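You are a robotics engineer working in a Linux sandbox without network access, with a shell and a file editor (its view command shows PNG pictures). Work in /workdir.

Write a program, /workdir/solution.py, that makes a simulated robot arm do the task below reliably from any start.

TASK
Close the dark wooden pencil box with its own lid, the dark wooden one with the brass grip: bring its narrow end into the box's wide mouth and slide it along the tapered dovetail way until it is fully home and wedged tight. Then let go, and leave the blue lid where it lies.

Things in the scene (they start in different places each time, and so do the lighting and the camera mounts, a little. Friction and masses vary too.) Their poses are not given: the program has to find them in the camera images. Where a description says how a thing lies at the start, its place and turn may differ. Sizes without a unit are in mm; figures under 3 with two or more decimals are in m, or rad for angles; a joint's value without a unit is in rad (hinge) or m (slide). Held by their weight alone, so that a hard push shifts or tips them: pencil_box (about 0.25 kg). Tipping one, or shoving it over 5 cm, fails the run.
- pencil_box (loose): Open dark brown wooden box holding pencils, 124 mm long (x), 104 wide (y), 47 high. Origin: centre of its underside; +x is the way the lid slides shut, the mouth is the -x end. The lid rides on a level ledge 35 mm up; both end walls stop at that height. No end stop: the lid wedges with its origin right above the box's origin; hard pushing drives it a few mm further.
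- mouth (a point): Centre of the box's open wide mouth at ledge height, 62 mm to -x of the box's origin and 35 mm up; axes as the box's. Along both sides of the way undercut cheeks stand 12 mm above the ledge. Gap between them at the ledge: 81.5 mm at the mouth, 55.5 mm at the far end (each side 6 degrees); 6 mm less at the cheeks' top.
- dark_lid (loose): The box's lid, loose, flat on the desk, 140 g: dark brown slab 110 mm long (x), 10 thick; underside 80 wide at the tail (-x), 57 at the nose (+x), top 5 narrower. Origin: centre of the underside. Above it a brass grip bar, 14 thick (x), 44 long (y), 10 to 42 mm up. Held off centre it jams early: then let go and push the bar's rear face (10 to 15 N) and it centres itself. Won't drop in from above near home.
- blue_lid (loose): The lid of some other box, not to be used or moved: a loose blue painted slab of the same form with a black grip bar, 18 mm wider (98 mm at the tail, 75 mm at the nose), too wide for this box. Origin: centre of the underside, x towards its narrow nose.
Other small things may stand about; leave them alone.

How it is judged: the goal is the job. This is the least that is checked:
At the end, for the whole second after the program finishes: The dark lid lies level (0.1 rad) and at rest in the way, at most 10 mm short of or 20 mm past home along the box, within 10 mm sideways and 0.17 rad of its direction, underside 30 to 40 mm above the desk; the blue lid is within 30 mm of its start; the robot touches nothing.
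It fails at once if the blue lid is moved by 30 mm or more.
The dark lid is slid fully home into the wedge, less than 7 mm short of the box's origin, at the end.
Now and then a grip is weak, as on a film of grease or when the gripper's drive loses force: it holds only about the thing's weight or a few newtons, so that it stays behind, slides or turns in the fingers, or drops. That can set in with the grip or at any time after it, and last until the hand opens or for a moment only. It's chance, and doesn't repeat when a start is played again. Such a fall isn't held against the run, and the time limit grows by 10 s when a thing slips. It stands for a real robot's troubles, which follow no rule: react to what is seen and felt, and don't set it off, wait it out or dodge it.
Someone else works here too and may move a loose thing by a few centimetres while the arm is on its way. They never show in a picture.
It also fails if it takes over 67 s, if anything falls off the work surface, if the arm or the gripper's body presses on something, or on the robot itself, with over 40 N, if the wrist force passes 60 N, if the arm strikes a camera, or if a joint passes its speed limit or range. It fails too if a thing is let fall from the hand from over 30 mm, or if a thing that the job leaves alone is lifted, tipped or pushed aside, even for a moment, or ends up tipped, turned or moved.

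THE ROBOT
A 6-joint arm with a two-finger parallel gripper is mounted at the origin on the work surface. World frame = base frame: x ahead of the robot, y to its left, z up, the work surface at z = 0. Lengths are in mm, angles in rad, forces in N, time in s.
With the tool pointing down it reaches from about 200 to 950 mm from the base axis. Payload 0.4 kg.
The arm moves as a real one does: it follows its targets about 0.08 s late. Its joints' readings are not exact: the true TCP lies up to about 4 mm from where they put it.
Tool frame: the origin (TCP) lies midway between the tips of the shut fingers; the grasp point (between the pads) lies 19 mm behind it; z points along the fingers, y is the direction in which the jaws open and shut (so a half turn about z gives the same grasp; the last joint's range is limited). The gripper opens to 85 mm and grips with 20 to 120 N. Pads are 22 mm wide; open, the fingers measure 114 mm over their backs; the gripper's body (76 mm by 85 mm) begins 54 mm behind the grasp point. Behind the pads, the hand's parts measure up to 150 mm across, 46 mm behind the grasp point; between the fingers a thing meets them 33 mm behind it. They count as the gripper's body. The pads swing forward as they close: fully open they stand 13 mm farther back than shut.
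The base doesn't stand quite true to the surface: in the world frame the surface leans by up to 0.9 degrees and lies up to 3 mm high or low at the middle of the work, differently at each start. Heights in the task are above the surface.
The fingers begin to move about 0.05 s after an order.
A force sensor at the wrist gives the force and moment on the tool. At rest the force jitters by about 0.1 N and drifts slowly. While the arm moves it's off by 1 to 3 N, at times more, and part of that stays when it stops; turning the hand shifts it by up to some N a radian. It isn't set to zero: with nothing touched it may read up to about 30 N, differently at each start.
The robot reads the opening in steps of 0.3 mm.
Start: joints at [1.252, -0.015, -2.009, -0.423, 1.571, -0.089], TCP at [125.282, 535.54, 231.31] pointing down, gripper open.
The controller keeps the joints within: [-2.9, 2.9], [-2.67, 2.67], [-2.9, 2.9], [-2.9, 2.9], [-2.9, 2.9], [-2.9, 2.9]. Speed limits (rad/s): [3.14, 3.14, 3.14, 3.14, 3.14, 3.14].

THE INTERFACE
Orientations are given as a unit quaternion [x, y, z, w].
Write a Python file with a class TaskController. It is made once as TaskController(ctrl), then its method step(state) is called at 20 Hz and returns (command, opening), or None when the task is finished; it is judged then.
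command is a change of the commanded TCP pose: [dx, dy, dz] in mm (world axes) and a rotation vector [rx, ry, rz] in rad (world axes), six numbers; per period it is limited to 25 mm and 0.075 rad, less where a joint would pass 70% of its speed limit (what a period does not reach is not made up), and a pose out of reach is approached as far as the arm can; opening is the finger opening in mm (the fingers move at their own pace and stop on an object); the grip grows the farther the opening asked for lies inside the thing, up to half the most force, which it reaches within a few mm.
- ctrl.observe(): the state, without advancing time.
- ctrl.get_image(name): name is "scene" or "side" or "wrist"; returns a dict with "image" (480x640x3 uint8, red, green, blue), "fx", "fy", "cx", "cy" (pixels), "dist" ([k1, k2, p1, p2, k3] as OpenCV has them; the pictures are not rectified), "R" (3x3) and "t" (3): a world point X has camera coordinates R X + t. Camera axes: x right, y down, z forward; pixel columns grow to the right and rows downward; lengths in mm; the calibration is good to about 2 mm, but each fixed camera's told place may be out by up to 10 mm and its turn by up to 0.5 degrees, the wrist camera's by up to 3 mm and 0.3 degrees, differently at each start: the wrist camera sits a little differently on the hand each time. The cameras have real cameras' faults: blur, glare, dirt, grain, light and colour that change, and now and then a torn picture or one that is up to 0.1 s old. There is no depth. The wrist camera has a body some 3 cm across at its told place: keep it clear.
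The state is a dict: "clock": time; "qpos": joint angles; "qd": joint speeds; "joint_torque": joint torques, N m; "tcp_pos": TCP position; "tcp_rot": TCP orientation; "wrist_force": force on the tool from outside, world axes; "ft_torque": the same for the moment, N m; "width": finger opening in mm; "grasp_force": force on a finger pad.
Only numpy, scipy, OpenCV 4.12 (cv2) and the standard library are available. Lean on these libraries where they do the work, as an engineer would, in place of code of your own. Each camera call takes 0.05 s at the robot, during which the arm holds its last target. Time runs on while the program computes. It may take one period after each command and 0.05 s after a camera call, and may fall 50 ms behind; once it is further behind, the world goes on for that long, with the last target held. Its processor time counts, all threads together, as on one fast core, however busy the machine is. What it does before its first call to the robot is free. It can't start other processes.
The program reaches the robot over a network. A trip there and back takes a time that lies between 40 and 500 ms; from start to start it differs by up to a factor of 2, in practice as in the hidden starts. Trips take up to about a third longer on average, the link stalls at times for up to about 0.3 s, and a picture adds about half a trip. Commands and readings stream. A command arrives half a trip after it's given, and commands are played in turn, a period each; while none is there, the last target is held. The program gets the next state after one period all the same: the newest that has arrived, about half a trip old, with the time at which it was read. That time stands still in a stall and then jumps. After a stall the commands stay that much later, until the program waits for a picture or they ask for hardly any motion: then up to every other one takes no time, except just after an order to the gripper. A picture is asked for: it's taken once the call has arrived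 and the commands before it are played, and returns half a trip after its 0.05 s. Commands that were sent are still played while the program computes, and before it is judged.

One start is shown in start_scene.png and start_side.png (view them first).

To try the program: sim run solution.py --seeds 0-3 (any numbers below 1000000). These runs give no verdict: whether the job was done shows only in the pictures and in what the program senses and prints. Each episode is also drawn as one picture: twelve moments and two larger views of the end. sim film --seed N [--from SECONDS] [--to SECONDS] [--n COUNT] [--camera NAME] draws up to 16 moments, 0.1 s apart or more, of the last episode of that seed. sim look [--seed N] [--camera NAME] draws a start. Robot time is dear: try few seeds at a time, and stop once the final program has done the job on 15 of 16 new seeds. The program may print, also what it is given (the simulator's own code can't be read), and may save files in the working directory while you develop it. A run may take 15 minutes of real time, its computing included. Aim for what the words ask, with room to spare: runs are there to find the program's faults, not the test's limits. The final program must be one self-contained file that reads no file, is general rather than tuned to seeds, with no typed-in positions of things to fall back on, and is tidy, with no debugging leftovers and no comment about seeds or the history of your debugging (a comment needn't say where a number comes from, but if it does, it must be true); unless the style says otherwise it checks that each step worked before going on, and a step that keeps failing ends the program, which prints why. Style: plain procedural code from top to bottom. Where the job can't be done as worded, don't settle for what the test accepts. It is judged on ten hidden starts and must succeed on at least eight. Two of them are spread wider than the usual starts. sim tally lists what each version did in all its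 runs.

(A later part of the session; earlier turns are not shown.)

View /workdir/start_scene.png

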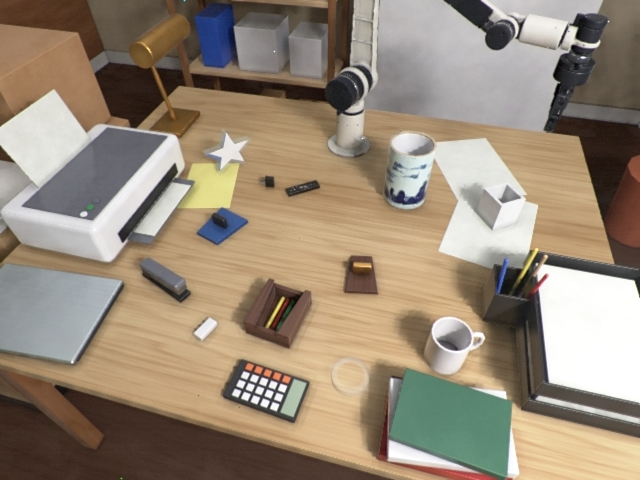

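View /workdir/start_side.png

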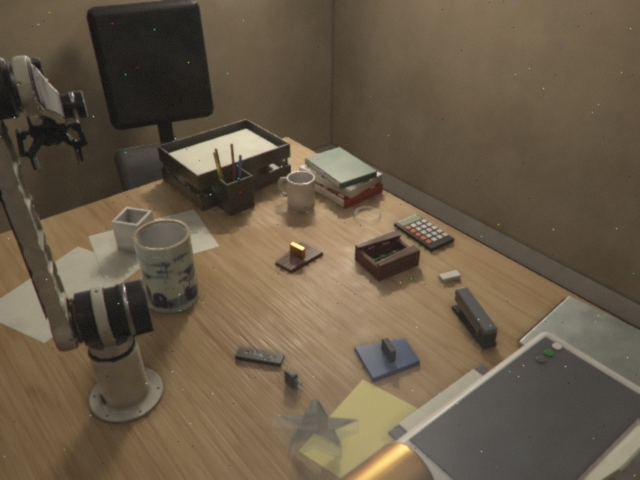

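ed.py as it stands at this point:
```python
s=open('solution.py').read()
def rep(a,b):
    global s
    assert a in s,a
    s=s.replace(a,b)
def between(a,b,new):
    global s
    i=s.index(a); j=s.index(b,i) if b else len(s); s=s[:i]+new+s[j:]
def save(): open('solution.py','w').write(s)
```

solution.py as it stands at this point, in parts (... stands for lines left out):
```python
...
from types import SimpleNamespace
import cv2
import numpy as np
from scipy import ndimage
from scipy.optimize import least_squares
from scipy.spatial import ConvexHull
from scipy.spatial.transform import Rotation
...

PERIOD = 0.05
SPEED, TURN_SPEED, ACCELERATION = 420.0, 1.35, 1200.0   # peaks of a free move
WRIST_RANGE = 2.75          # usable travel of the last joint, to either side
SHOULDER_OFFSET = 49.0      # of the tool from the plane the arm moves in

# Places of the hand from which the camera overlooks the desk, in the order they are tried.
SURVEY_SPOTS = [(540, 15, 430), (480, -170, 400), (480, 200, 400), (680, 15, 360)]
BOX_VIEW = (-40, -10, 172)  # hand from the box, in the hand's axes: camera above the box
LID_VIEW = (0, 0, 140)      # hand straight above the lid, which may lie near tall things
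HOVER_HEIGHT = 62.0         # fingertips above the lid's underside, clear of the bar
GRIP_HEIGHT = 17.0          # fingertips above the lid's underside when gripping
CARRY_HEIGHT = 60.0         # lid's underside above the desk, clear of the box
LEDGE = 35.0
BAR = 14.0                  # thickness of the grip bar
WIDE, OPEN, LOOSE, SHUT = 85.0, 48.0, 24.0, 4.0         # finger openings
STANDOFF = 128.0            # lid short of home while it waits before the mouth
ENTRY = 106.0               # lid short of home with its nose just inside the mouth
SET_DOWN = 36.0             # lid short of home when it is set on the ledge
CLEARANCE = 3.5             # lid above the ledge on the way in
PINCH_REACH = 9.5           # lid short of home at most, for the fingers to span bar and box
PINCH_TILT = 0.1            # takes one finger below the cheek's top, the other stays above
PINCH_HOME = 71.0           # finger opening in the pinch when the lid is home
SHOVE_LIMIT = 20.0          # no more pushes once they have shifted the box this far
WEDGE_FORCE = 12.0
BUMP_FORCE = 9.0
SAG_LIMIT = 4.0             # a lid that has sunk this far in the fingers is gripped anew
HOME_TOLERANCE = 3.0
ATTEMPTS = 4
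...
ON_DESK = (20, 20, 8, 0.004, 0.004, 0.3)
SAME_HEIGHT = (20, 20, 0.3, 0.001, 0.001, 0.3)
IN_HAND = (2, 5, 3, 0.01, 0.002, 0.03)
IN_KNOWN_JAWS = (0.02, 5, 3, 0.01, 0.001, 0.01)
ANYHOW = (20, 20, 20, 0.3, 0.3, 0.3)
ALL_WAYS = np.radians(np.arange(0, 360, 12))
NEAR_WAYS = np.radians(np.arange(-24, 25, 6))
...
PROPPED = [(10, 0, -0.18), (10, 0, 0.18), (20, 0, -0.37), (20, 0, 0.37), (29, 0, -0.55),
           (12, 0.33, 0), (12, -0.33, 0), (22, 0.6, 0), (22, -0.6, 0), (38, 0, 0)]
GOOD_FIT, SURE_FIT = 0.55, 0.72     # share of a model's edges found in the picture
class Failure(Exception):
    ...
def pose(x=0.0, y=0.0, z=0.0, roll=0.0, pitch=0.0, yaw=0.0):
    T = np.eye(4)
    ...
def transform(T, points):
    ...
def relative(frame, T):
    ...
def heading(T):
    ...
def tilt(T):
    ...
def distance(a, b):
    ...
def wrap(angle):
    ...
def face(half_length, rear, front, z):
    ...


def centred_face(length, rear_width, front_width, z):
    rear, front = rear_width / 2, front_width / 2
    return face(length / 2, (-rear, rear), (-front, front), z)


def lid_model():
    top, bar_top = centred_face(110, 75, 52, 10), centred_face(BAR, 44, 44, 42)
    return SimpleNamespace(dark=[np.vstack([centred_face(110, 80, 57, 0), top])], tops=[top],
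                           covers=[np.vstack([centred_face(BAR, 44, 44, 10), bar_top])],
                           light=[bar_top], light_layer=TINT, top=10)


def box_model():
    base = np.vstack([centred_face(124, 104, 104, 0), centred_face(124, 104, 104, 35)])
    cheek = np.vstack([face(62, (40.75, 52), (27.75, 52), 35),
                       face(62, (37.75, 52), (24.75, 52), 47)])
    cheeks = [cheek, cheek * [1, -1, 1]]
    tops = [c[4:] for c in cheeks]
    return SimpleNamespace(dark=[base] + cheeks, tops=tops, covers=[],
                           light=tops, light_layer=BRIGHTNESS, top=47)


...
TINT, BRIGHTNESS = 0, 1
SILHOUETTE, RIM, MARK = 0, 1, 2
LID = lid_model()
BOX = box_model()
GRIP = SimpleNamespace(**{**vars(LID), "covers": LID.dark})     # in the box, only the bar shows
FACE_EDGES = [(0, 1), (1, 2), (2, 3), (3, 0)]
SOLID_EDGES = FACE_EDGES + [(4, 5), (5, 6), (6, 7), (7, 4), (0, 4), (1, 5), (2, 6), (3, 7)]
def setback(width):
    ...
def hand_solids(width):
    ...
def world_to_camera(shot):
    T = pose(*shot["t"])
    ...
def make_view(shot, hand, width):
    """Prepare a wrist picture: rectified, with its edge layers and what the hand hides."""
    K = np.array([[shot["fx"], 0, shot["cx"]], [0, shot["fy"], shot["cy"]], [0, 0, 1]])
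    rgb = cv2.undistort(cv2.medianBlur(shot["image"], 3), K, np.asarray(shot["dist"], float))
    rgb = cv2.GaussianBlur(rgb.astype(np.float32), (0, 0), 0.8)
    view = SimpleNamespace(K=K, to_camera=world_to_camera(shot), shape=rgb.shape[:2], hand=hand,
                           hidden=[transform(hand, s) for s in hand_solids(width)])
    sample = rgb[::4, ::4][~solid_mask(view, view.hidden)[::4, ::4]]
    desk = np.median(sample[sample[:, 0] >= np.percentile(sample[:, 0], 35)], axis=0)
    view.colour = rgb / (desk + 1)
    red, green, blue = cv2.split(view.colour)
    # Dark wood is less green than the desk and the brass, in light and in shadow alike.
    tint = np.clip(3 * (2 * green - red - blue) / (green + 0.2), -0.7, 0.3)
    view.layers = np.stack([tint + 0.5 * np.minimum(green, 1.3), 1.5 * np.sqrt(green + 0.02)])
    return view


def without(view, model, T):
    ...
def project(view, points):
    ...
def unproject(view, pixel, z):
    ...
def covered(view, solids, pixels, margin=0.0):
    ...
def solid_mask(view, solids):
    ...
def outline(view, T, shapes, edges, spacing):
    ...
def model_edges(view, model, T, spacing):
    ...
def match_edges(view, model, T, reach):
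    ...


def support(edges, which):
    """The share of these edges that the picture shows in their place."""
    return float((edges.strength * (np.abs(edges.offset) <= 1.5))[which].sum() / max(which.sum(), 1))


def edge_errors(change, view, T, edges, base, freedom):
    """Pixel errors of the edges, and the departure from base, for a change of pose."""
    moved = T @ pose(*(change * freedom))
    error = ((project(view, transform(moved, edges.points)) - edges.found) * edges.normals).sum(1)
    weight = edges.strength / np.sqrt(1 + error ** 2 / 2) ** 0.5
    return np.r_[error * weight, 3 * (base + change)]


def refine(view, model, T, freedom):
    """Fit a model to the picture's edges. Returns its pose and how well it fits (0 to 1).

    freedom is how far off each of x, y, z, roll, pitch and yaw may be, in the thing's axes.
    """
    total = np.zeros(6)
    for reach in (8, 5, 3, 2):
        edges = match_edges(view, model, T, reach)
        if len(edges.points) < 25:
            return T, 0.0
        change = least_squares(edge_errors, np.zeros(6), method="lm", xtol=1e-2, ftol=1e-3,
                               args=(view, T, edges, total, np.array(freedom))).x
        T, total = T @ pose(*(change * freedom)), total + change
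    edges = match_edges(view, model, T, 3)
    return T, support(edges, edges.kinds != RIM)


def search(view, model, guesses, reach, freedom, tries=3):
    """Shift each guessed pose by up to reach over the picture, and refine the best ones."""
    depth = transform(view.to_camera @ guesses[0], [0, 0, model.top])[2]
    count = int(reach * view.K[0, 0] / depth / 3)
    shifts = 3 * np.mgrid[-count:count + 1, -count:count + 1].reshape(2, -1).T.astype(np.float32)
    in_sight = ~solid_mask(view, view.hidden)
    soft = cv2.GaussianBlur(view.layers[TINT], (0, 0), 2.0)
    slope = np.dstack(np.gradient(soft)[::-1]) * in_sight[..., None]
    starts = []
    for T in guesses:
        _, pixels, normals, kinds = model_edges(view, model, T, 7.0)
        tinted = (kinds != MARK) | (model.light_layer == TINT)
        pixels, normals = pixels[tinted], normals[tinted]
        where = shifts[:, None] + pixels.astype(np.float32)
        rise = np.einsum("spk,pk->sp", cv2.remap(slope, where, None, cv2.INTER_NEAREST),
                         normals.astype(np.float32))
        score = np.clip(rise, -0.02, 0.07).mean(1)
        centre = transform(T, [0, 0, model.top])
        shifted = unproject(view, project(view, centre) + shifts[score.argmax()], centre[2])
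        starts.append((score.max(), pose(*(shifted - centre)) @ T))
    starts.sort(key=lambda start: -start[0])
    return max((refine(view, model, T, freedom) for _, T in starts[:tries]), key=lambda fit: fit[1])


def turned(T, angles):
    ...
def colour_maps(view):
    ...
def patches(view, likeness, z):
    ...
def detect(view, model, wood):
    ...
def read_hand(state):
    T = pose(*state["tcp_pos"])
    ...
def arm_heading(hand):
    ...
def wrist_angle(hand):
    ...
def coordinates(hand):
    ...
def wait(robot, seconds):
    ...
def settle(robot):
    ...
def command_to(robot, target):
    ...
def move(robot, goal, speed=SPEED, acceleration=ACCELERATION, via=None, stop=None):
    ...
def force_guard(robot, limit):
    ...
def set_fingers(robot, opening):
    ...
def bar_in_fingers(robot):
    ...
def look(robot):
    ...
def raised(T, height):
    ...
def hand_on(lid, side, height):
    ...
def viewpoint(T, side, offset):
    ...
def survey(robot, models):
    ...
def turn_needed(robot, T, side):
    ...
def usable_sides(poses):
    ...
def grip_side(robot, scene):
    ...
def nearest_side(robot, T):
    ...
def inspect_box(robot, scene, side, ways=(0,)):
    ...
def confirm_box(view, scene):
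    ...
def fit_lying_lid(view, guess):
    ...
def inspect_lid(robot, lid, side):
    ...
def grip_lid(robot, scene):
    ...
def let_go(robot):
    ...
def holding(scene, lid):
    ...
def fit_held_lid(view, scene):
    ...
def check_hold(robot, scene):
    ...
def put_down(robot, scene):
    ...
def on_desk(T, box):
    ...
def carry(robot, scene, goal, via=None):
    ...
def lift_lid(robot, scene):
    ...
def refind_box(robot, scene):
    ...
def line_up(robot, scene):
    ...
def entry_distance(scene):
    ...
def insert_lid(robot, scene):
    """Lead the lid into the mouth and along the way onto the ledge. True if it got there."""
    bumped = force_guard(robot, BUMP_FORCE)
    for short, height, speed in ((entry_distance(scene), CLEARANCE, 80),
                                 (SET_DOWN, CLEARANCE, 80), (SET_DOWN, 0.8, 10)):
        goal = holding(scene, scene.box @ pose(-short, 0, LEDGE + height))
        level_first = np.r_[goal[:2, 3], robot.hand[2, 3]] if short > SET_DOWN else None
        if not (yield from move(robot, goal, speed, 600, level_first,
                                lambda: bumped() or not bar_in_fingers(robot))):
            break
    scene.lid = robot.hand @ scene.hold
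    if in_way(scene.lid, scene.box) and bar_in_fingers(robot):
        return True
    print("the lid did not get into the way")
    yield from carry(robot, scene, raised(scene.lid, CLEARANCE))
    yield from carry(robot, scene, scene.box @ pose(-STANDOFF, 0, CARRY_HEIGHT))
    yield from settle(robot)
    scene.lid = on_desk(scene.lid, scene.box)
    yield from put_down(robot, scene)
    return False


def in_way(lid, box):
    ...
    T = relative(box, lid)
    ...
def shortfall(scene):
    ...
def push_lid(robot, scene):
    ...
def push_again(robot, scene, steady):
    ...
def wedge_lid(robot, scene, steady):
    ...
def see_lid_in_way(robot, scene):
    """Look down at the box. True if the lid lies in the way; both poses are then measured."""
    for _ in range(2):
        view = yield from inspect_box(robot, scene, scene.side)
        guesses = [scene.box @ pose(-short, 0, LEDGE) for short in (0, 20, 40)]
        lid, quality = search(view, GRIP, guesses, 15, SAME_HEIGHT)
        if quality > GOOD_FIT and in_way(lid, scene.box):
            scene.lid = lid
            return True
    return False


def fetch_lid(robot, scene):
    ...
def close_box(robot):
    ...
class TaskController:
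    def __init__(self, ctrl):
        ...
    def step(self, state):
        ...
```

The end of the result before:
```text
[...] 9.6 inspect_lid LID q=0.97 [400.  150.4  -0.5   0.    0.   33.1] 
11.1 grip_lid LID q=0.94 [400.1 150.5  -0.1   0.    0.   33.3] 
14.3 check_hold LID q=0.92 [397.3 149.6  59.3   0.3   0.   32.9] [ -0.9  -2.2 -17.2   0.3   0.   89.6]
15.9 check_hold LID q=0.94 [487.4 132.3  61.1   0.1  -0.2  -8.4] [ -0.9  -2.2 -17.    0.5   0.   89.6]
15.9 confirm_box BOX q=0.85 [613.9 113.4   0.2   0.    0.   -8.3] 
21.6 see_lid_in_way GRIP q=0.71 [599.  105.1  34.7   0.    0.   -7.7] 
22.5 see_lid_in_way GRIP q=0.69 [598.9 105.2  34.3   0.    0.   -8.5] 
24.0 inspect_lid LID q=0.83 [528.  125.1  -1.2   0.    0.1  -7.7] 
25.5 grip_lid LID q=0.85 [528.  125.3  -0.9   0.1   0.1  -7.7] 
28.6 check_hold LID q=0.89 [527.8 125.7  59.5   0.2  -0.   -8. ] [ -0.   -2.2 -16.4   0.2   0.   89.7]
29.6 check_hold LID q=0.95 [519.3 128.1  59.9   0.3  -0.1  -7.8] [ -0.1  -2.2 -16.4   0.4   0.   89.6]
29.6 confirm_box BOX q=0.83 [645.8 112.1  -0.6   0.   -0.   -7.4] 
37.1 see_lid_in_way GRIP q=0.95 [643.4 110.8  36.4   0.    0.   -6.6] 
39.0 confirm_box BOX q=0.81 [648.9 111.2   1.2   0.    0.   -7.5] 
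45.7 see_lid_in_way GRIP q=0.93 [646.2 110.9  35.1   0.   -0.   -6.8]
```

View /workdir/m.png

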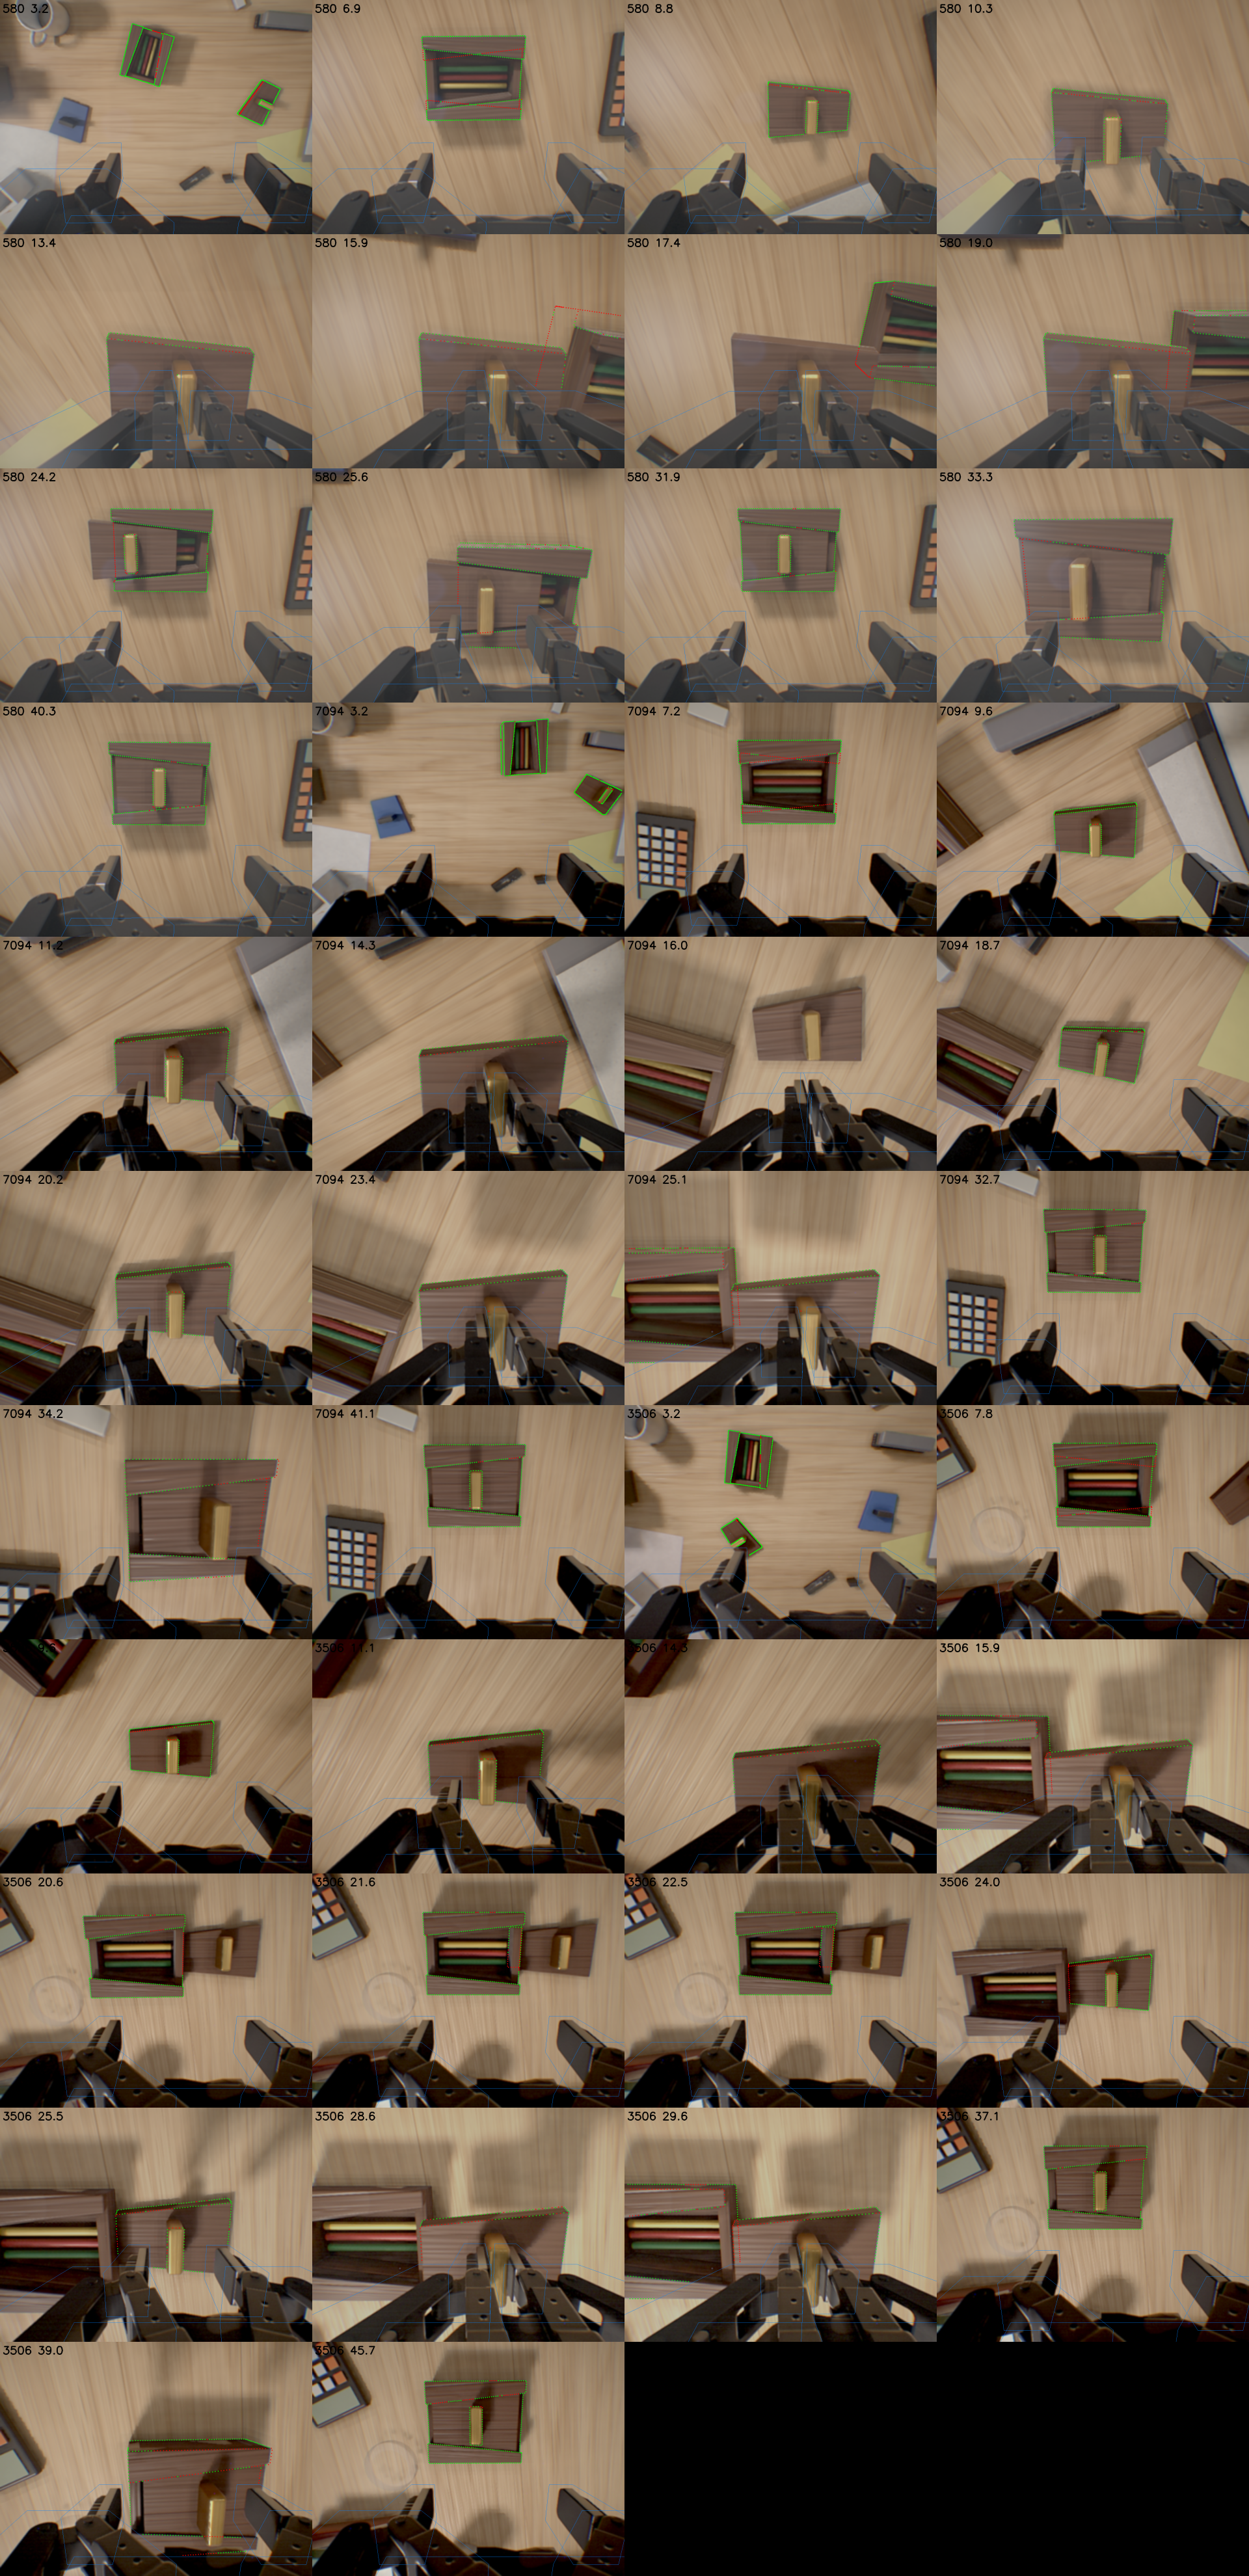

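```bash
cd /workdir; python3 - <<'E'
from ed import *
rep('(SET_DOWN, CLEARANCE, 80)','(SET_DOWN, CLEARANCE, 55)')
rep('(540, 15, 430)','(555, 15, 460)')
rep('''        if quality > GOOD_FIT and in_way(lid, scene.box):
''','''        wood = colour_maps(view)[0][solid_mask(view, [transform(lid, GRIP.light[0])])]
        if quality > GOOD_FIT and in_way(lid, scene.box) and wood.mean() < 0.3:
''')
save()
import solution as S,pickle,numpy as np,glob
for f in glob.glob('data/r*'):
  V=pickle.load(open(f,'rb'))['views'];d=V[0];v=S.make_view(d['shot'],d['hand'],d['width']);w,b=S.colour_maps(v);o=[]
  for m in (S.BOX,S.LID):
    T,q=S.detect(v,m,w);u=S.without(v,m,T);o+=[round(q,2),round(S.detect(u,m,S.colour_maps(u)[0])[1],2)]
  print(f,o,len(S.patches(v,b,10)),end=' wood in bar: ')
  for d in V:
    for n,T,q,who,h in d['fits']:
      if n=='GRIP':
        v=S.make_view(d['shot'],d['hand'],d['width']);print(round(S.colour_maps(v)[0][S.solid_mask(v,[S.transform(T,S.GRIP.light[0])])].mean(),2),end=' ')
  print()
E
cat solution.py | sed -n '1,75p;330,900p'; awk 'length>100{print FILENAME": "FNR}' solution.py
```

```text
data/r7094.pk [0.96, 0.0, 0.96, 0.52] 1 wood in bar: 0.13 0.1 
data/r2282.pk [0.98, 0.4, 1.0, 0.48] 1 wood in bar: 
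data/r9593.pk [0.92, 0.37, 0.92, 0.5] 1 wood in bar: 0.04 0.05 
data/r3506.pk [0.93, 0.43, 0.99, 0.74] 1 wood in bar: 1.0 1.0 0.12 0.08 
data/r580.pk [0.83, 0.39, 1.0, 0.48] 0 wood in bar: 0.17 0.12 0.09 
data/r6524.pk [0.93, 0.46, 0.97, 0.51] 1 wood in bar: 0.13 0.11 
data/r17604.pk [0.95, 0.35, 0.95, 0.63] 1 wood in bar: 0.04 0.04 
data/r16759.pk [0.94, 0.39, 0.99, 0.66] 1 wood in bar: 0.06 0.09 
"""Close the pencil box with its sliding dovetail lid.

The things are found by fitting their outlines to wrist camera pictures. The lid is
held by the flat faces of its grip bar, led through the mouth and along the way, set
down on the ledge, and pushed on with the rear finger, free to centre itself. Last, the
fingers pinch the bar towards the box's far end, which wedges the lid tight.

Lengths are in mm, angles in rad, poses are 4x4 matrices.
"""
from types import SimpleNamespace

import cv2
import numpy as np
from scipy import ndimage
from scipy.optimize import least_squares
from scipy.spatial import ConvexHull
from scipy.spatial.transform import Rotation

cv2.setNumThreads(1)

PERIOD = 0.05
SPEED, TURN_SPEED, ACCELERATION = 420.0, 1.35, 1200.0   # peaks of a free move
WRIST_RANGE = 2.75          # usable travel of the last joint, to either side
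SHOULDER_OFFSET = 49.0      # of the tool from the plane the arm moves in

# Places of the hand from which the camera overlooks the desk, in the order they are tried.
SURVEY_SPOTS = [(555, 15, 460), (480, -170, 400), (480, 200, 400), (680, 15, 360)]
BOX_VIEW = (-40, -10, 172)  # hand from the box, in the hand's axes: camera above the box
LID_VIEW = (0, 0, 140)      # hand straight above the lid, which may lie near tall things
HOVER_HEIGHT = 62.0         # fingertips above the lid's underside, clear of the bar
GRIP_HEIGHT = 17.0          # fingertips above the lid's underside when gripping
CARRY_HEIGHT = 60.0         # lid's underside above the desk, clear of the box
LEDGE = 35.0
BAR = 14.0                  # thickness of the grip bar
WIDE, OPEN, LOOSE, SHUT = 85.0, 48.0, 24.0, 4.0         # finger openings

STANDOFF = 128.0            # lid short of home while it waits before the mouth
ENTRY = 106.0               # lid short of home with its nose just inside the mouth
SET_DOWN = 36.0             # lid short of home when it is set on the ledge
CLEARANCE = 3.5             # lid above the ledge on the way in
PINCH_REACH = 9.5           # lid short of home at most, for the fingers to span bar and box
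PINCH_TILT = 0.1            # takes one finger below the cheek's top, the other stays above
PINCH_HOME = 71.0           # finger opening in the pinch when the lid is home
SHOVE_LIMIT = 20.0          # no more pushes once they have shifted the box this far
WEDGE_FORCE = 12.0
BUMP_FORCE = 9.0
SAG_LIMIT = 4.0             # a lid that has sunk this far in the fingers is gripped anew
HOME_TOLERANCE = 3.0
ATTEMPTS = 4

# How far off a guessed pose may be: x, y, z, roll, pitch, yaw.
ON_DESK = (20, 20, 8, 0.004, 0.004, 0.3)
SAME_HEIGHT = (20, 20, 0.3, 0.001, 0.001, 0.3)
IN_HAND = (2, 5, 3, 0.01, 0.002, 0.03)
IN_KNOWN_JAWS = (0.02, 5, 3, 0.01, 0.001, 0.01)
ANYHOW = (20, 20, 20, 0.3, 0.3, 0.3)
ALL_WAYS = np.radians(np.arange(0, 360, 12))
NEAR_WAYS = np.radians(np.arange(-24, 25, 6))
# Height, roll and pitch of a lid that lies on or leans against something.
PROPPED = [(10, 0, -0.18), (10, 0, 0.18), (20, 0, -0.37), (20, 0, 0.37), (29, 0, -0.55),
           (12, 0.33, 0), (12, -0.33, 0), (22, 0.6, 0), (22, -0.6, 0), (38, 0, 0)]
GOOD_FIT, SURE_FIT = 0.55, 0.72     # share of a model's edges found in the picture


class Failure(Exception):
    """The job cannot go on."""


# ---------------------------------------------------------------- geometry

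def pose(x=0.0, y=0.0, z=0.0, roll=0.0, pitch=0.0, yaw=0.0):
    T = np.eye(4)
    T[:3, :3] = Rotation.from_euler("xyz", [roll, pitch, yaw]).as_matrix()
    T[:3, 3] = x, y, z
    return T

def turned(T, angles):
    return [T @ pose(yaw=angle) for angle in angles]


def colour_maps(view):
    """How much each pixel looks like dark wood, and like blue paint."""
    in_sight = ~solid_mask(view, view.hidden)
    red, _, blue = cv2.split(cv2.GaussianBlur(view.colour, (0, 0), 1.5))
    blueness = np.log((blue + 0.15) / (red + 0.15))
    tint = cv2.GaussianBlur(view.layers[TINT], (0, 0), 1.5)
    wood = np.clip((0.25 - tint) / 0.3, 0, 1) * np.clip((0.75 - blueness) / 0.2, 0, 1)
    return wood * in_sight, np.clip((blueness - 0.8) / 0.3, 0, 1) * in_sight


def patches(view, likeness, z):
    """Where the largest patches of a colour lie, if they are at height z; largest first."""
    smooth = cv2.GaussianBlur(likeness[::4, ::4], (0, 0), 5, borderType=cv2.BORDER_CONSTANT)
    peaks = np.argwhere((smooth == ndimage.maximum_filter(smooth, 13)) & (smooth > 0.25))
    peaks = sorted(peaks, key=lambda peak: -smooth[tuple(peak)])[:8]
    return [unproject(view, 4 * peak[::-1], z) for peak in peaks]


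def detect(view, model, wood):
    """Find a wooden thing anywhere on the desk. Returns its pose and how well it fits."""
    best = None, 0.0
    for x, y, _ in patches(view, wood, model.top / 2):
        T, quality = search(view, model, turned(pose(x, y), ALL_WAYS), 50, ON_DESK)
        solids = [transform(T, s) for s in model.dark]
        inside = solid_mask(view, solids)
        area = ConvexHull(project(view, np.vstack(solids))).volume
        if wood[inside].sum() > 0.35 * area and quality > best[1]:
            best = T, quality
    return best


# ------------------------------------------------------------------ motion
# The hand's frame is the tool's turned over: origin at the fingertips, z up the fingers,
# x towards the camera. Functions that take robot time are generators of commands.

def read_hand(state):
    T = pose(*state["tcp_pos"])
    T[:3, :3] = Rotation.from_quat(state["tcp_rot"]).as_matrix()
    return T @ pose(roll=np.pi)


def arm_heading(hand):
    x, y = hand[:2, 3]
    return np.arctan2(y, x) - np.arcsin(SHOULDER_OFFSET / np.hypot(x, y))


def wrist_angle(hand):
    return wrap(arm_heading(hand) - heading(hand))


def coordinates(hand):
    """x, y, z, roll, pitch and yaw, with the yaw that keeps the last joint in its range."""
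    roll, pitch, _ = Rotation.from_matrix(hand[:3, :3]).as_euler("xyz")
    return np.r_[hand[:3, 3], roll, pitch, arm_heading(hand) - wrist_angle(hand)]


def wait(robot, seconds):
    for _ in range(round(seconds / PERIOD)):
        yield np.zeros(6)


def settle(robot):
    """Wait until the readings show the arm at rest at its target, and go on from there."""
    calm, clock = 0, robot.state["clock"]
    for _ in range(50):
        yield np.zeros(6)
        state = robot.state
        if state["clock"] > clock:
            there = np.linalg.norm(state["tcp_pos"] - robot.hand[:3, 3]) < 4
            calm = calm + 1 if there and np.abs(state["qd"]).max() < 0.02 else 0
        clock = state["clock"]
        if calm == 2:
            break
    robot.hand = read_hand(robot.state)


def command_to(robot, target):
    """The command for one period that takes the hand's target to this pose."""
    turn = Rotation.from_matrix(target[:3, :3] @ robot.hand[:3, :3].T).as_rotvec()
    shift = target[:3, 3] - robot.hand[:3, 3]
    robot.hand = target
    return np.r_[shift, turn]


def move(robot, goal, speed=SPEED, acceleration=ACCELERATION, via=None, stop=None):
    """Move smoothly to goal, bending towards the point via. False if stop() cut it short."""
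    start, end = coordinates(robot.hand), coordinates(goal)
    middle = (start + end) / 2
    if via is not None:
        middle[:3] = via
    length = np.linalg.norm(middle[:3] - start[:3]) + np.linalg.norm(end[:3] - middle[:3])
    angle = np.linalg.norm(end[3:] - start[3:])
    duration = max(1.5 * length / speed, np.sqrt(6 * length / acceleration),
                   1.5 * angle / TURN_SPEED, np.sqrt(angle), 0.2)
    for t in np.linspace(0, 1, int(duration / PERIOD) + 2)[1:]:
        if stop and stop():
            return False
        s = t * t * (3 - 2 * t)
        yield command_to(robot, pose(*((1 - s) ** 2 * start + 2 * s * (1 - s) * middle
                                       + s ** 2 * end)))
    return True


def force_guard(robot, limit):
    """A stop condition: the wrist force has changed by more than limit."""
    rest = np.array(robot.state["wrist_force"])
    return lambda: np.linalg.norm(robot.state["wrist_force"] - rest) > limit


def set_fingers(robot, opening):
    """Order an opening and wait until the fingers reach it or grip something."""
    robot.opening = opening
    for _ in range(30):
        yield np.zeros(6)
        width = robot.state["width"]
        if abs(width - opening) < 2 or (width > opening and robot.state["grasp_force"] > 15):
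            break
    yield from wait(robot, 0.15)


def bar_in_fingers(robot):
    return abs(robot.state["width"] - BAR) < 3.5


def look(robot):
    yield from settle(robot)
    shot = robot.ctrl.get_image("wrist")
    robot.state = robot.ctrl.observe()
    robot.hand = read_hand(robot.state)
    # The hand's pose is taken from the camera's, so that the two agree in every picture.
    if robot.mount is None:
        robot.mount = world_to_camera(shot) @ robot.hand
    return make_view(shot, relative(world_to_camera(shot), robot.mount), robot.state["width"])


def raised(T, height):
    return pose(z=height) @ T


def hand_on(lid, side, height):
    """The hand over the lid's bar, jaws along the lid, camera to its left (1) or right (-1)."""
    return lid @ pose(z=height, yaw=side * np.pi / 2)


def viewpoint(T, side, offset):
    """The upright hand's pose for a close look at a thing."""
    return hand_on(pose(*T[:3, 3], yaw=heading(T)), side, 0) @ pose(*offset)


# --------------------------------------------------------------- the steps

def survey(robot, models):
    """Find the things from high up. Returns their poses and the blue lid's place, if seen."""
    found, blue_spots = [(None, 0.0)] * len(models), []
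    robot.opening = WIDE
    for spot in SURVEY_SPOTS:
        climb = np.r_[0.7 * robot.hand[:2, 3] + 0.3 * np.array(spot[:2]), spot[2]]
        yield from move(robot, pose(*spot), via=climb)
        view = yield from look(robot)
        wood, blue = colour_maps(view)
        found = [max(best, detect(view, model, wood), key=lambda fit: fit[1])
                 for model, best in zip(models, found)]
        blue_spots = blue_spots or patches(view, blue, LID.top)[:1]
        if min(quality for _, quality in found) > SURE_FIT:
            break
    if min(quality for _, quality in found) < GOOD_FIT:
        raise Failure("the box or its lid is nowhere to be seen")
    return [T for T, _ in found], blue_spots


def turn_needed(robot, T, side):
    return abs(wrist_angle(hand_on(T, side, 0)) - wrist_angle(robot.hand))


def usable_sides(poses):
    """The camera's sides for which the wrist can take the hand to all these poses."""
    sides = [side for side in (1, -1)
             if all(abs(wrist_angle(hand_on(T, side, 0))) < WRIST_RANGE for T in poses)]
    if not sides:
        raise Failure("the wrist cannot turn the lid into line with the box")
    return sides


def grip_side(robot, scene):
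    """The camera's side for the grip: towards the box, where there is room, and little turning."""
    towards_box = relative(scene.lid, scene.box)[1, 3]
    return max(usable_sides([scene.lid, scene.box @ pose(-STANDOFF), scene.box]),
               key=lambda side: side * towards_box - 30 * turn_needed(robot, scene.lid, side))


def nearest_side(robot, T):
    return min(usable_sides([T]), key=lambda side: turn_needed(robot, T, side))


def inspect_box(robot, scene, side, ways=(0,)):
    """Measure the box from close above, trying it turned these ways. Returns the picture."""
    for _ in range(3):
        robot.opening = WIDE
        yield from move(robot, viewpoint(scene.box, side, BOX_VIEW))
        view = yield from look(robot)
        seen, quality = max((search(view, BOX, turned(T, NEAR_WAYS), 60, ON_DESK, tries=2)
                             for T in turned(scene.box, ways)), key=lambda fit: fit[1])
        if quality < GOOD_FIT:
            (seen,), _ = yield from survey(robot, [BOX])
            seen = max(turned(seen, (0, np.pi)), key=lambda T: relative(scene.box, T)[0, 0])
        shift, scene.box = distance(seen, scene.box), seen
        if quality >= GOOD_FIT and shift < 20:
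            return view
        side = nearest_side(robot, seen)
    raise Failure("the box cannot be made out from close by")


def confirm_box(view, scene):
    """Whether a part view shows the box where it was. If so, its pose is brought up to date."""
    seen, quality = refine(view, BOX, scene.box, SAME_HEIGHT)
    if (quality < GOOD_FIT or distance(seen, scene.box) > 4
            or abs(heading(relative(seen, scene.box))) > 0.03):
        return False
    edges = match_edges(view, BOX, seen, 3)
    ends = (edges.kinds == SILHOUETTE) & (np.abs(edges.points[:, 0]) > 61.5)
    beyond = (edges.found + 7 * edges.normals)[ends]
    wood = ndimage.map_coordinates(colour_maps(view)[0], beyond.T[::-1], order=0, mode="nearest")
    if support(edges, ends) < 0.35 or wood.mean() > 0.35:
        return False
    scene.box = seen
    return True


def fit_lying_lid(view, guess):
    """Fit the lid near a guessed pose. After a fall it may lie on or lean against something."""
    x, y = guess[:2, 3]
    flat = search(view, LID, turned(pose(x, y), ALL_WAYS), 70, ON_DESK)
    if flat[1] > SURE_FIT:
        return flat
    ways = turned(pose(x, y, yaw=heading(guess)), NEAR_WAYS[::2]) + [pose(x, y, yaw=heading(flat[0]))]
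    propped = max((search(view, LID, [T @ pose(0, 0, *prop) for T in ways], 70, ANYHOW, tries=1)
                   for prop in PROPPED), key=lambda fit: fit[1])
    propped = refine(view, LID, propped[0], ANYHOW)
    return propped if propped[1] > flat[1] + 0.08 else flat


def inspect_lid(robot, lid, side):
    """Measure the lid from close above. Returns its pose."""
    for _ in range(3):
        robot.opening = WIDE
        yield from move(robot, viewpoint(lid, side, LID_VIEW))
        seen, quality = fit_lying_lid((yield from look(robot)), lid)
        if quality > GOOD_FIT and tilt(seen) < 0.7:
            return seen
        (lid,), _ = yield from survey(robot, [LID])
        side = nearest_side(robot, lid)
    raise Failure("the lid cannot be made out from close by")


def grip_lid(robot, scene):
    """Check the lid's place once more from just above it, and grip its bar. True if gripped."""
    robot.opening = OPEN
    for _ in range(3):
        yield from move(robot, hand_on(scene.lid, scene.side, HOVER_HEIGHT))
        view = yield from look(robot)
        seen, quality = search(view, LID, turned(scene.lid, NEAR_WAYS), 50, ON_DESK)
        if quality < GOOD_FIT:
            break
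        shift, scene.lid = distance(seen, scene.lid), seen
        if shift < 6:
            if (yield from move(robot, hand_on(seen, scene.side, GRIP_HEIGHT), 70,
                                stop=force_guard(robot, BUMP_FORCE))):
                yield from set_fingers(robot, SHUT)
            break
    return bar_in_fingers(robot)


def let_go(robot):
    """Open the fingers and rise clear of the bar."""
    yield from set_fingers(robot, max(OPEN, min(robot.state["width"] + 15, WIDE)))
    yield from move(robot, robot.hand @ pose(z=HOVER_HEIGHT - GRIP_HEIGHT))


def holding(scene, lid):
    """The hand's pose that puts the held lid at this pose."""
    return lid @ np.linalg.inv(scene.hold)


def fit_held_lid(view, scene):
    """Fit the lid in the hand. The jaws fix its place along its length, once that is known."""
    freedom = IN_HAND if scene.jaw_middle is None else IN_KNOWN_JAWS
    view = without(view, BOX, scene.box)        # the lid's edges do not show against the box
    best, best_score = (None, 0.0), -1.0
    for sag in (0, 7, 14, 21):
        for aside in (0, -4, 4):
            lid, quality = refine(view, LID, view.hand @ scene.hold @ pose(0, aside, -sag), freedom)
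            edges = match_edges(view, LID, lid, 3)
            score = quality + 0.5 * support(edges, edges.kinds == RIM)
            if score > best_score + 0.05:
                best, best_score = (lid, quality), score
        if best[1] > 0.85:
            break
    return best


def check_hold(robot, scene):
    """Measure how the lid sits in the hand. Returns the picture, or None if it has slipped."""
    for _ in range(2):
        view = yield from look(robot)
        if not bar_in_fingers(robot):
            break
        lid, quality = fit_held_lid(view, scene)
        if quality > GOOD_FIT:
            change = relative(view.hand @ scene.hold, lid)
            scene.hold = relative(view.hand, lid)
            if change[2, 3] < -SAG_LIMIT or distance(change, pose()) > 8 or tilt(change) > 0.06:
                break
            scene.jaw_middle = scene.hold[1, 3]
            return without(view, LID, lid)
    return None


def put_down(robot, scene):
    """Lower the lid to the height of scene.lid, if it is still in the fingers, and let go."""
    touched = force_guard(robot, 5)
    for height, speed in ((20, 100), (1, 30)):
        drop = (robot.hand @ scene.hold)[2, 3] - scene.lid[2, 3] - height
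        if drop > 0:
            yield from move(robot, raised(robot.hand, -drop), speed,
                            stop=lambda: touched() or not bar_in_fingers(robot))
    yield from let_go(robot)


def on_desk(T, box):
    """The pose straight below T on the desk, which is as high as under the box."""
    return pose(*T[:2, 3], box[2, 3], yaw=heading(T))


def carry(robot, scene, goal, via=None):
    """Take the held lid gently to a pose. If it drops, stop and note where."""
    if bar_in_fingers(robot):
        arrived = yield from move(robot, holding(scene, goal), 300, 600, via,
                                  lambda: not bar_in_fingers(robot))
        scene.lid = goal if arrived else read_hand(robot.state) @ scene.hold


def lift_lid(robot, scene):
    """Lift the gripped lid. True if it came along; if it slipped, it is put back."""
    lifted = raised(on_desk(scene.lid, scene.box),
                    CARRY_HEIGHT + max(scene.lid[2, 3] - scene.box[2, 3], 0))
    yield from move(robot, holding(scene, lifted), acceleration=500,
                    stop=force_guard(robot, 2 * BUMP_FORCE))
    if (yield from check_hold(robot, scene)):
        return True
    print("the lid slipped as it was lifted")
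    yield from put_down(robot, scene)
    return False


def refind_box(robot, scene):
    """With the lid in the hand, step aside and up to see where the box is. True if sure."""
    for height in (45, 130):
        lookout = pose(-STANDOFF, -45 * scene.side, CARRY_HEIGHT + height)
        yield from carry(robot, scene, scene.box @ lookout)
        view = yield from look(robot)
        view = without(view, LID, view.hand @ scene.hold)
        seen, _ = search(view, BOX, turned(scene.box, NEAR_WAYS), 70, SAME_HEIGHT, tries=5)
        seen, quality = max((refine(view, BOX, seen @ pose(x), SAME_HEIGHT) for x in (0, -7, 7)),
                            key=lambda fit: fit[1])
        if quality > SURE_FIT:
            break
    if quality > GOOD_FIT:
        scene.box = seen
    return quality > SURE_FIT


def line_up(robot, scene):
    """Bring the lid before the mouth. True if it and the box are seen where they should be."""
    # Swing round the box's corner, so that a lid that drops lands on the desk.
    x, y, _ = relative(scene.box, scene.lid)[:3, 3]
    via = transform(scene.box, [min(-STANDOFF, (x - STANDOFF) / 2), y / 2,
                                CARRY_HEIGHT + GRIP_HEIGHT])
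    lifted, refound = scene.hold, False
    for _ in range(3):
        yield from carry(robot, scene, scene.box @ pose(-STANDOFF, 0, CARRY_HEIGHT), via)
        view = yield from check_hold(robot, scene)
        if view is None:
            print("the lid slipped as it was carried")
            break
        if confirm_box(view, scene) or refound:
            # Of the two measurements, the lower one is the safer over the ledge.
            scene.hold = min(lifted, scene.hold, key=lambda hold: hold[2, 3])
            return True
        print("the box is not where it was")
        refound = yield from refind_box(robot, scene)
        via = None
    scene.lid = on_desk(scene.lid, scene.box)
    yield from put_down(robot, scene)
    return False


def entry_distance(scene):
    """How far short of home the lid comes down to the ledge's level, clear of the blue lid."""
    short = ENTRY
    for spot in scene.blue_spots:
        x, y, _ = transform(np.linalg.inv(scene.box), spot)
        if x < 0 and abs(y) < 80:
            short = np.clip(-x - 95, SET_DOWN + 10, short)
    return short


def insert_lid(robot, scene):
    """Lead the lid into the mouth and along the way onto the ledge. True if it got there."""
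    bumped = force_guard(robot, BUMP_FORCE)
    for short, height, speed in ((entry_distance(scene), CLEARANCE, 80),
                                 (SET_DOWN, CLEARANCE, 55), (SET_DOWN, 0.8, 10)):
        goal = holding(scene, scene.box @ pose(-short, 0, LEDGE + height))
        level_first = np.r_[goal[:2, 3], robot.hand[2, 3]] if short > SET_DOWN else None
        if not (yield from move(robot, goal, speed, 600, level_first,
                                lambda: bumped() or not bar_in_fingers(robot))):
            break
    scene.lid = robot.hand @ scene.hold
    if in_way(scene.lid, scene.box) and bar_in_fingers(robot):
        return True
    print("the lid did not get into the way")
    yield from carry(robot, scene, raised(scene.lid, CLEARANCE))
    yield from carry(robot, scene, scene.box @ pose(-STANDOFF, 0, CARRY_HEIGHT))
    yield from settle(robot)
    scene.lid = on_desk(scene.lid, scene.box)
    yield from put_down(robot, scene)
    return False


def in_way(lid, box):
    """Whether the lid lies on the ledge, far enough in to be pushed."""
    T = relative(box, lid)
    return (-56 < T[0, 3] < 20 and abs(T[1, 3]) < 9 and abs(T[2, 3] - LEDGE) < 6
            and abs(heading(T)) < 0.17 and tilt(T) < 0.1)


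def shortfall(scene):
    """How far the lid in the way is short of home."""
    return -relative(scene.box, scene.lid)[0, 3]


def push_lid(robot, scene):
    """With the fingers loose around the bar, push the lid up to the wedge, and withdraw."""
    yield from set_fingers(robot, LOOSE)
    slack = (LOOSE - BAR) / 2
    yield from move(robot, holding(scene, scene.box @ pose(slack - 2, 0, LEDGE + 1)), 35,
                    stop=force_guard(robot, WEDGE_FORCE))
    yield from wait(robot, 0.15)
    yield from move(robot, pose(*(-slack * scene.box[:3, 0])) @ robot.hand, 40)
    yield from let_go(robot)


def push_again(robot, scene, steady):
    """Put the fingers round the bar of a lid that lies in the way, and push it on."""
    robot.opening = OPEN
    yield from move(robot, hand_on(scene.lid, scene.side, HOVER_HEIGHT))
    view = yield from look(robot)
    if not (confirm_box(without(view, LID, scene.lid), scene) or steady):
        return
    if (yield from move(robot, holding(scene, scene.lid), 70, stop=force_guard(robot, BUMP_FORCE))):
        yield from push_lid(robot, scene)
    else:
        yield from let_go(robot)


def wedge_lid(robot, scene, steady):
    """Pinch the bar's rear face and a cheek's far end together. True if the force built up.

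    A push would only shove the loose box; the pinch keeps the force between lid and box.
    """
    cheek = -1 if scene.box[1, 3] > 0 else 1
    rear, front = -shortfall(scene) - BAR / 2 - 22 * PINCH_TILT, 62
    tips = pose((rear + front) / 2, 22 * cheek, BOX.top - 1, pitch=PINCH_TILT)
    straddle = hand_on(tips, scene.side, 0) @ pose(0, -(scene.jaw_middle or 0), -setback(WIDE))
    yield from move(robot, raised(scene.box @ straddle, 38))
    view = yield from look(robot)
    if not (confirm_box(without(view, LID, scene.lid), scene) or steady):
        return False
    straddle = scene.box @ straddle
    bumped = force_guard(robot, 6)
    yield from move(robot, straddle, 40, stop=bumped)
    yield from settle(robot)
    tight = False
    if not bumped():
        jarred = force_guard(robot, 2 * BUMP_FORCE)
        while robot.opening > PINCH_HOME - 5 and not (tight or jarred()):
            robot.opening -= 0.3
            rise = setback(WIDE) - setback(robot.opening)
            yield command_to(robot, straddle @ pose(z=rise))
            needed = WEDGE_FORCE if robot.state["width"] < PINCH_HOME + 1 else 2 * WEDGE_FORCE
            tight = robot.state["grasp_force"] > needed
        yield from wait(robot, 0.3)
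        tight = tight or robot.state["grasp_force"] > WEDGE_FORCE
        yield from set_fingers(robot, WIDE)
    yield from move(robot, raised(robot.hand, 40), 100)
    return tight


def see_lid_in_way(robot, scene):
    """Look down at the box. True if the lid lies in the way; both poses are then measured."""
    for _ in range(2):
        view = yield from inspect_box(robot, scene, scene.side)
        guesses = [scene.box @ pose(-short, 0, LEDGE) for short in (0, 20, 40)]
        lid, quality = search(view, GRIP, guesses, 15, SAME_HEIGHT)
        wood = colour_maps(view)[0][solid_mask(view, [transform(lid, GRIP.light[0])])]
        if quality > GOOD_FIT and in_way(lid, scene.box) and wood.mean() < 0.3:
            scene.lid = lid
            return True
    return False


def fetch_lid(robot, scene):
    """One attempt to take the lid from where it lies into the way. True if it is seen there."""
    scene.lid = yield from inspect_lid(robot, scene.lid, grip_side(robot, scene))
    if scene.hold is not None and in_way(scene.lid, scene.box):
        return True
    scene.side = grip_side(robot, scene)
    scene.hold = pose(0, scene.jaw_middle or 0, -GRIP_HEIGHT, yaw=-scene.side * np.pi / 2)
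    if not (yield from grip_lid(robot, scene)):
        print("the grip missed the bar")
        yield from let_go(robot)
        return False
    if not (yield from lift_lid(robot, scene)) or not (yield from line_up(robot, scene)):
        return False
    if (yield from insert_lid(robot, scene)):
        yield from push_lid(robot, scene)
    return (yield from see_lid_in_way(robot, scene))


def close_box(robot):
    """The whole job."""
    robot.hand = read_hand(robot.state)
    (box, lid), blue_spots = yield from survey(robot, [BOX, LID])
    # hold is the lid's pose in the hand, side the camera's side of the lid in that grip, and
    # jaw_middle the hand's y at which the camera sees a gripped bar.
    scene = SimpleNamespace(box=box, lid=lid, blue_spots=blue_spots,
                            hold=None, side=None, jaw_middle=None)
    yield from inspect_box(robot, scene, grip_side(robot, scene), ways=(0, np.pi))

    for _ in range(ATTEMPTS):
        if (yield from fetch_lid(robot, scene)):
            break
    else:
        raise Failure(f"the lid is not in the way after {ATTEMPTS} attempts")

    # steady: the last two close looks showed the box in the same place.
    shoved, steady = 0.0, False
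    for _ in range(ATTEMPTS):
        print(f"the lid is in the way, {shortfall(scene):.1f} mm short of home")
        before, tight = scene.box, False
        if shortfall(scene) < PINCH_REACH:
            tight = yield from wedge_lid(robot, scene, steady)
        elif shoved < SHOVE_LIMIT:
            yield from push_again(robot, scene, steady)
        else:
            raise Failure("the lid is jammed, and pushing it only shoves the box")
        if not (yield from see_lid_in_way(robot, scene)):
            raise Failure("the lid is no longer seen in the way")
        if tight and shortfall(scene) < HOME_TOLERANCE:
            print(f"the lid is wedged tight, {-shortfall(scene):+.1f} mm from home")
            return
        shoved += distance(before, scene.box)
        steady = distance(before, scene.box) < 5
    raise Failure(f"the lid is not wedged home after {ATTEMPTS} attempts")


class TaskController:
solution.py: 279
solution.py: 569
```

```bash
cd /workdir; python3 - <<'E'
from ed import *
rep('def search(','''def shows_brass(view, lid):
    """Whether the picture has the colour of brass where this lid's bar would be."""
    bar = view.layers[TINT][solid_mask(view, [transform(lid, LID.light[0])])]
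    return bar.size > 0 and np.mean(bar > 0.15) > 0.6


def search(''')
rep('''    return T, support(edges, edges.kinds != RIM)''','''    quality = support(edges, edges.kinds != RIM)
    return T, quality if model is BOX or view.gripping or shows_brass(view, T) else quality / 2''')
i=__import__('ed').s
a=i.index('def shows_brass');b=i.index('def search(');f=i[a:b]
rep(f,'');rep('def edge_errors',f+'def edge_errors')
rep('''                           hidden=[transform(hand, s) for s in hand_solids(width)])''','''                           hidden=[transform(hand, s) for s in hand_solids(width)],
                           gripping=width < LOOSE)''')
rep('''        wood = colour_maps(view)[0][solid_mask(view, [transform(lid, GRIP.light[0])])]
''','')
rep(' and wood.mean() < 0.3:',':')
rep('''    return wood * in_sight, np.clip((blueness - 0.8) / 0.3, 0, 1) * in_sight''','''    painted = blueness > max(0.7 * np.percentile(blueness[in_sight][::7], 99.5), 0.6)
    return wood * in_sight, np.float32(painted & in_sight)''')
rep('robot.hand[:3, 3]) < 4','robot.hand[:3, 3]) < 6')
rep('''        if quality < GOOD_FIT:
            break
        shift, scene.lid''','''        if quality < GOOD_FIT:
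            continue
        shift, scene.lid''')
rep('ATTEMPTS = 4','ATTEMPTS = 5')
rep('def holding(','''def nominal_hold(scene):
    """The lid's pose in the hand after a perfect grip."""
    return pose(0, scene.jaw_middle or 0, -GRIP_HEIGHT, yaw=-scene.side * np.pi / 2)


def holding(''')
rep('    scene.hold = pose(0, scene.jaw_middle or 0, -GRIP_HEIGHT, yaw=-scene.side * np.pi / 2)','    scene.hold = nominal_hold(scene)')
rep('''and push it on."""
    robot.opening = OPEN''','''and push it on."""
    robot.opening, scene.hold = OPEN, nominal_hold(scene)''')
rep('''    cheek = -1 if scene.box[1, 3] > 0 else 1
    rear, front = -shortfall(scene) - BAR / 2 - 22 * PINCH_TILT, 62
    tips = pose((rear + front) / 2, 22 * cheek, BOX.top - 1, pitch=PINCH_TILT)''','''    # The pads overlap one end of the bar and the cheek on that side, towards the desk's middle.
    aside = -np.copysign(BAR_LENGTH / 2, scene.box[1, 3])
    # The tilted rear pad meets the bar some 22 mm above its tip.
    rear, front = -shortfall(scene) - BAR / 2 - 22 * PINCH_TILT, BOX_END
    tips = pose((rear + front) / 2, aside, BOX.top - 1, pitch=PINCH_TILT)''')
rep('BAR = 14.0                  # thickness of the grip bar','BOX_END = 62.0              # from the box\'s origin to either end\nBAR, BAR_LENGTH = 14.0, 44.0                            # the grip bar\'s thickness and length')
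rep('> 61.5','> BOX_END - 0.5')
rep('face(62,','face(BOX_END,')
between('def lid_model','def box_model','''def lid_model():
    underside, top = centred_face(110, 80, 57, 0), centred_face(110, 75, 52, 10)
    bar_foot, bar_top = (centred_face(BAR, BAR_LENGTH, BAR_LENGTH, z) for z in (10, 42))
    return SimpleNamespace(dark=[np.vstack([underside, top])], tops=[top],
                           covers=[np.vstack([bar_foot, bar_top])],
                           light=[bar_top], light_layer=TINT, top=10)


''')
rep('''    return float((edges.strength * (np.abs(edges.offset) <= 1.5))[which].sum() / max(which.sum(), 1))''','''    shown = edges.strength * (np.abs(edges.offset) <= 1.5)
    return float(shown[which].sum() / max(which.sum(), 1))''')
rep('''    ways = turned(pose(x, y, yaw=heading(guess)), NEAR_WAYS[::2]) + [pose(x, y, yaw=heading(flat[0]))]''','''    ways = turned(pose(x, y), [*(heading(guess) + NEAR_WAYS[::2]), heading(flat[0])])''')
save()
import solution as S,pickle,numpy as np,glob
for f in glob.glob('data/r*')+['keep/r3506.pk']:
  V=pickle.load(open(f,'rb'))['views'];d=V[0];v=S.make_view(d['shot'],d['hand'],d['width']);w,b=S.colour_maps(v);o=[]
  for m in (S.BOX,S.LID):
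    T,q=S.detect(v,m,w);u=S.without(v,m,T);o+=[round(q,2),round(S.detect(u,m,S.colour_maps(u)[0])[1],2)]
  print(f,o,np.round(S.patches(v,b,10)[:1]),end=' brass: ')
  for d in V:
    for n,T,q,who,h in d['fits'][-1:]:
      if n!='BOX' and 'hold' not in who:
        v=S.make_view(d['shot'],d['hand'],d['width'])
        if who=='inspect_lid': T,q=S.fit_lying_lid(v,T)
        print(who[:2],round((v.layers[0][S.solid_mask(v,[S.transform(T,S.GRIP.light[0])])]>.15).mean(),2),end=' ')
  print()
E
awk 'length>100{print FNR}' solution.py
```

```text
data/r7094.pk [0.96, 0.0, 0.96, 0.48] [[464. 253.  10.]] brass: su 0.92 in 0.97 gr 0.97 in 0.94 gr 0.98 se 0.87 se 0.9 
data/r2282.pk [0.98, 0.4, 1.0, 0.43] [[467. 269.  10.]] brass: su 0.94 in 0.9 gr 0.97 li 0.94 li 0.76 
data/r9593.pk [0.92, 0.37, 0.92, 0.29] [[ 536. -261.   10.]] brass: su 0.96 in 0.93 gr 0.98 in 0.92 gr 0.95 se 0.97 se 0.94 
data/r3506.pk [0.93, 0.43, 0.99, 0.37] [[ 489. -236.   10.]] brass: su 0.99 in 0.96 gr 0.96 se 0.0 se 0.0 in 0.96 gr 0.95 se 0.88 se 0.93 
data/r580.pk [0.83, 0.39, 1.0, 0.41] [[454. 270.  10.]] brass: su 0.86 in 0.91 gr 0.91 se 0.81 se 0.86 se 0.89 
data/r6524.pk [0.93, 0.46, 0.97, 0.43] [[ 432. -263.   10.]] brass: su 0.95 in 0.92 gr 0.94 se 0.87 se 0.88 
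data/r17604.pk [0.95, 0.35, 0.95, 0.63] [[512. 207.  10.]] brass: su 0.96 in 0.97 gr 0.98 se 0.94 se 0.95 
data/r16759.pk [0.94, 0.39, 0.99, 0.59] [[ 470. -244.   10.]] brass: su 0.92 in 0.94 gr 0.96 in 0.91 gr 0.96 se 0.91 se 0.9 
keep/r3506.pk [0.93, 0.43, 0.99, 0.37] [[ 489. -236.   10.]] brass: su 0.99 in 0.96 gr 0.97 in 0.94 gr 0.96 in 0.96 gr 0.92 in 0.96 gr 0.67
```

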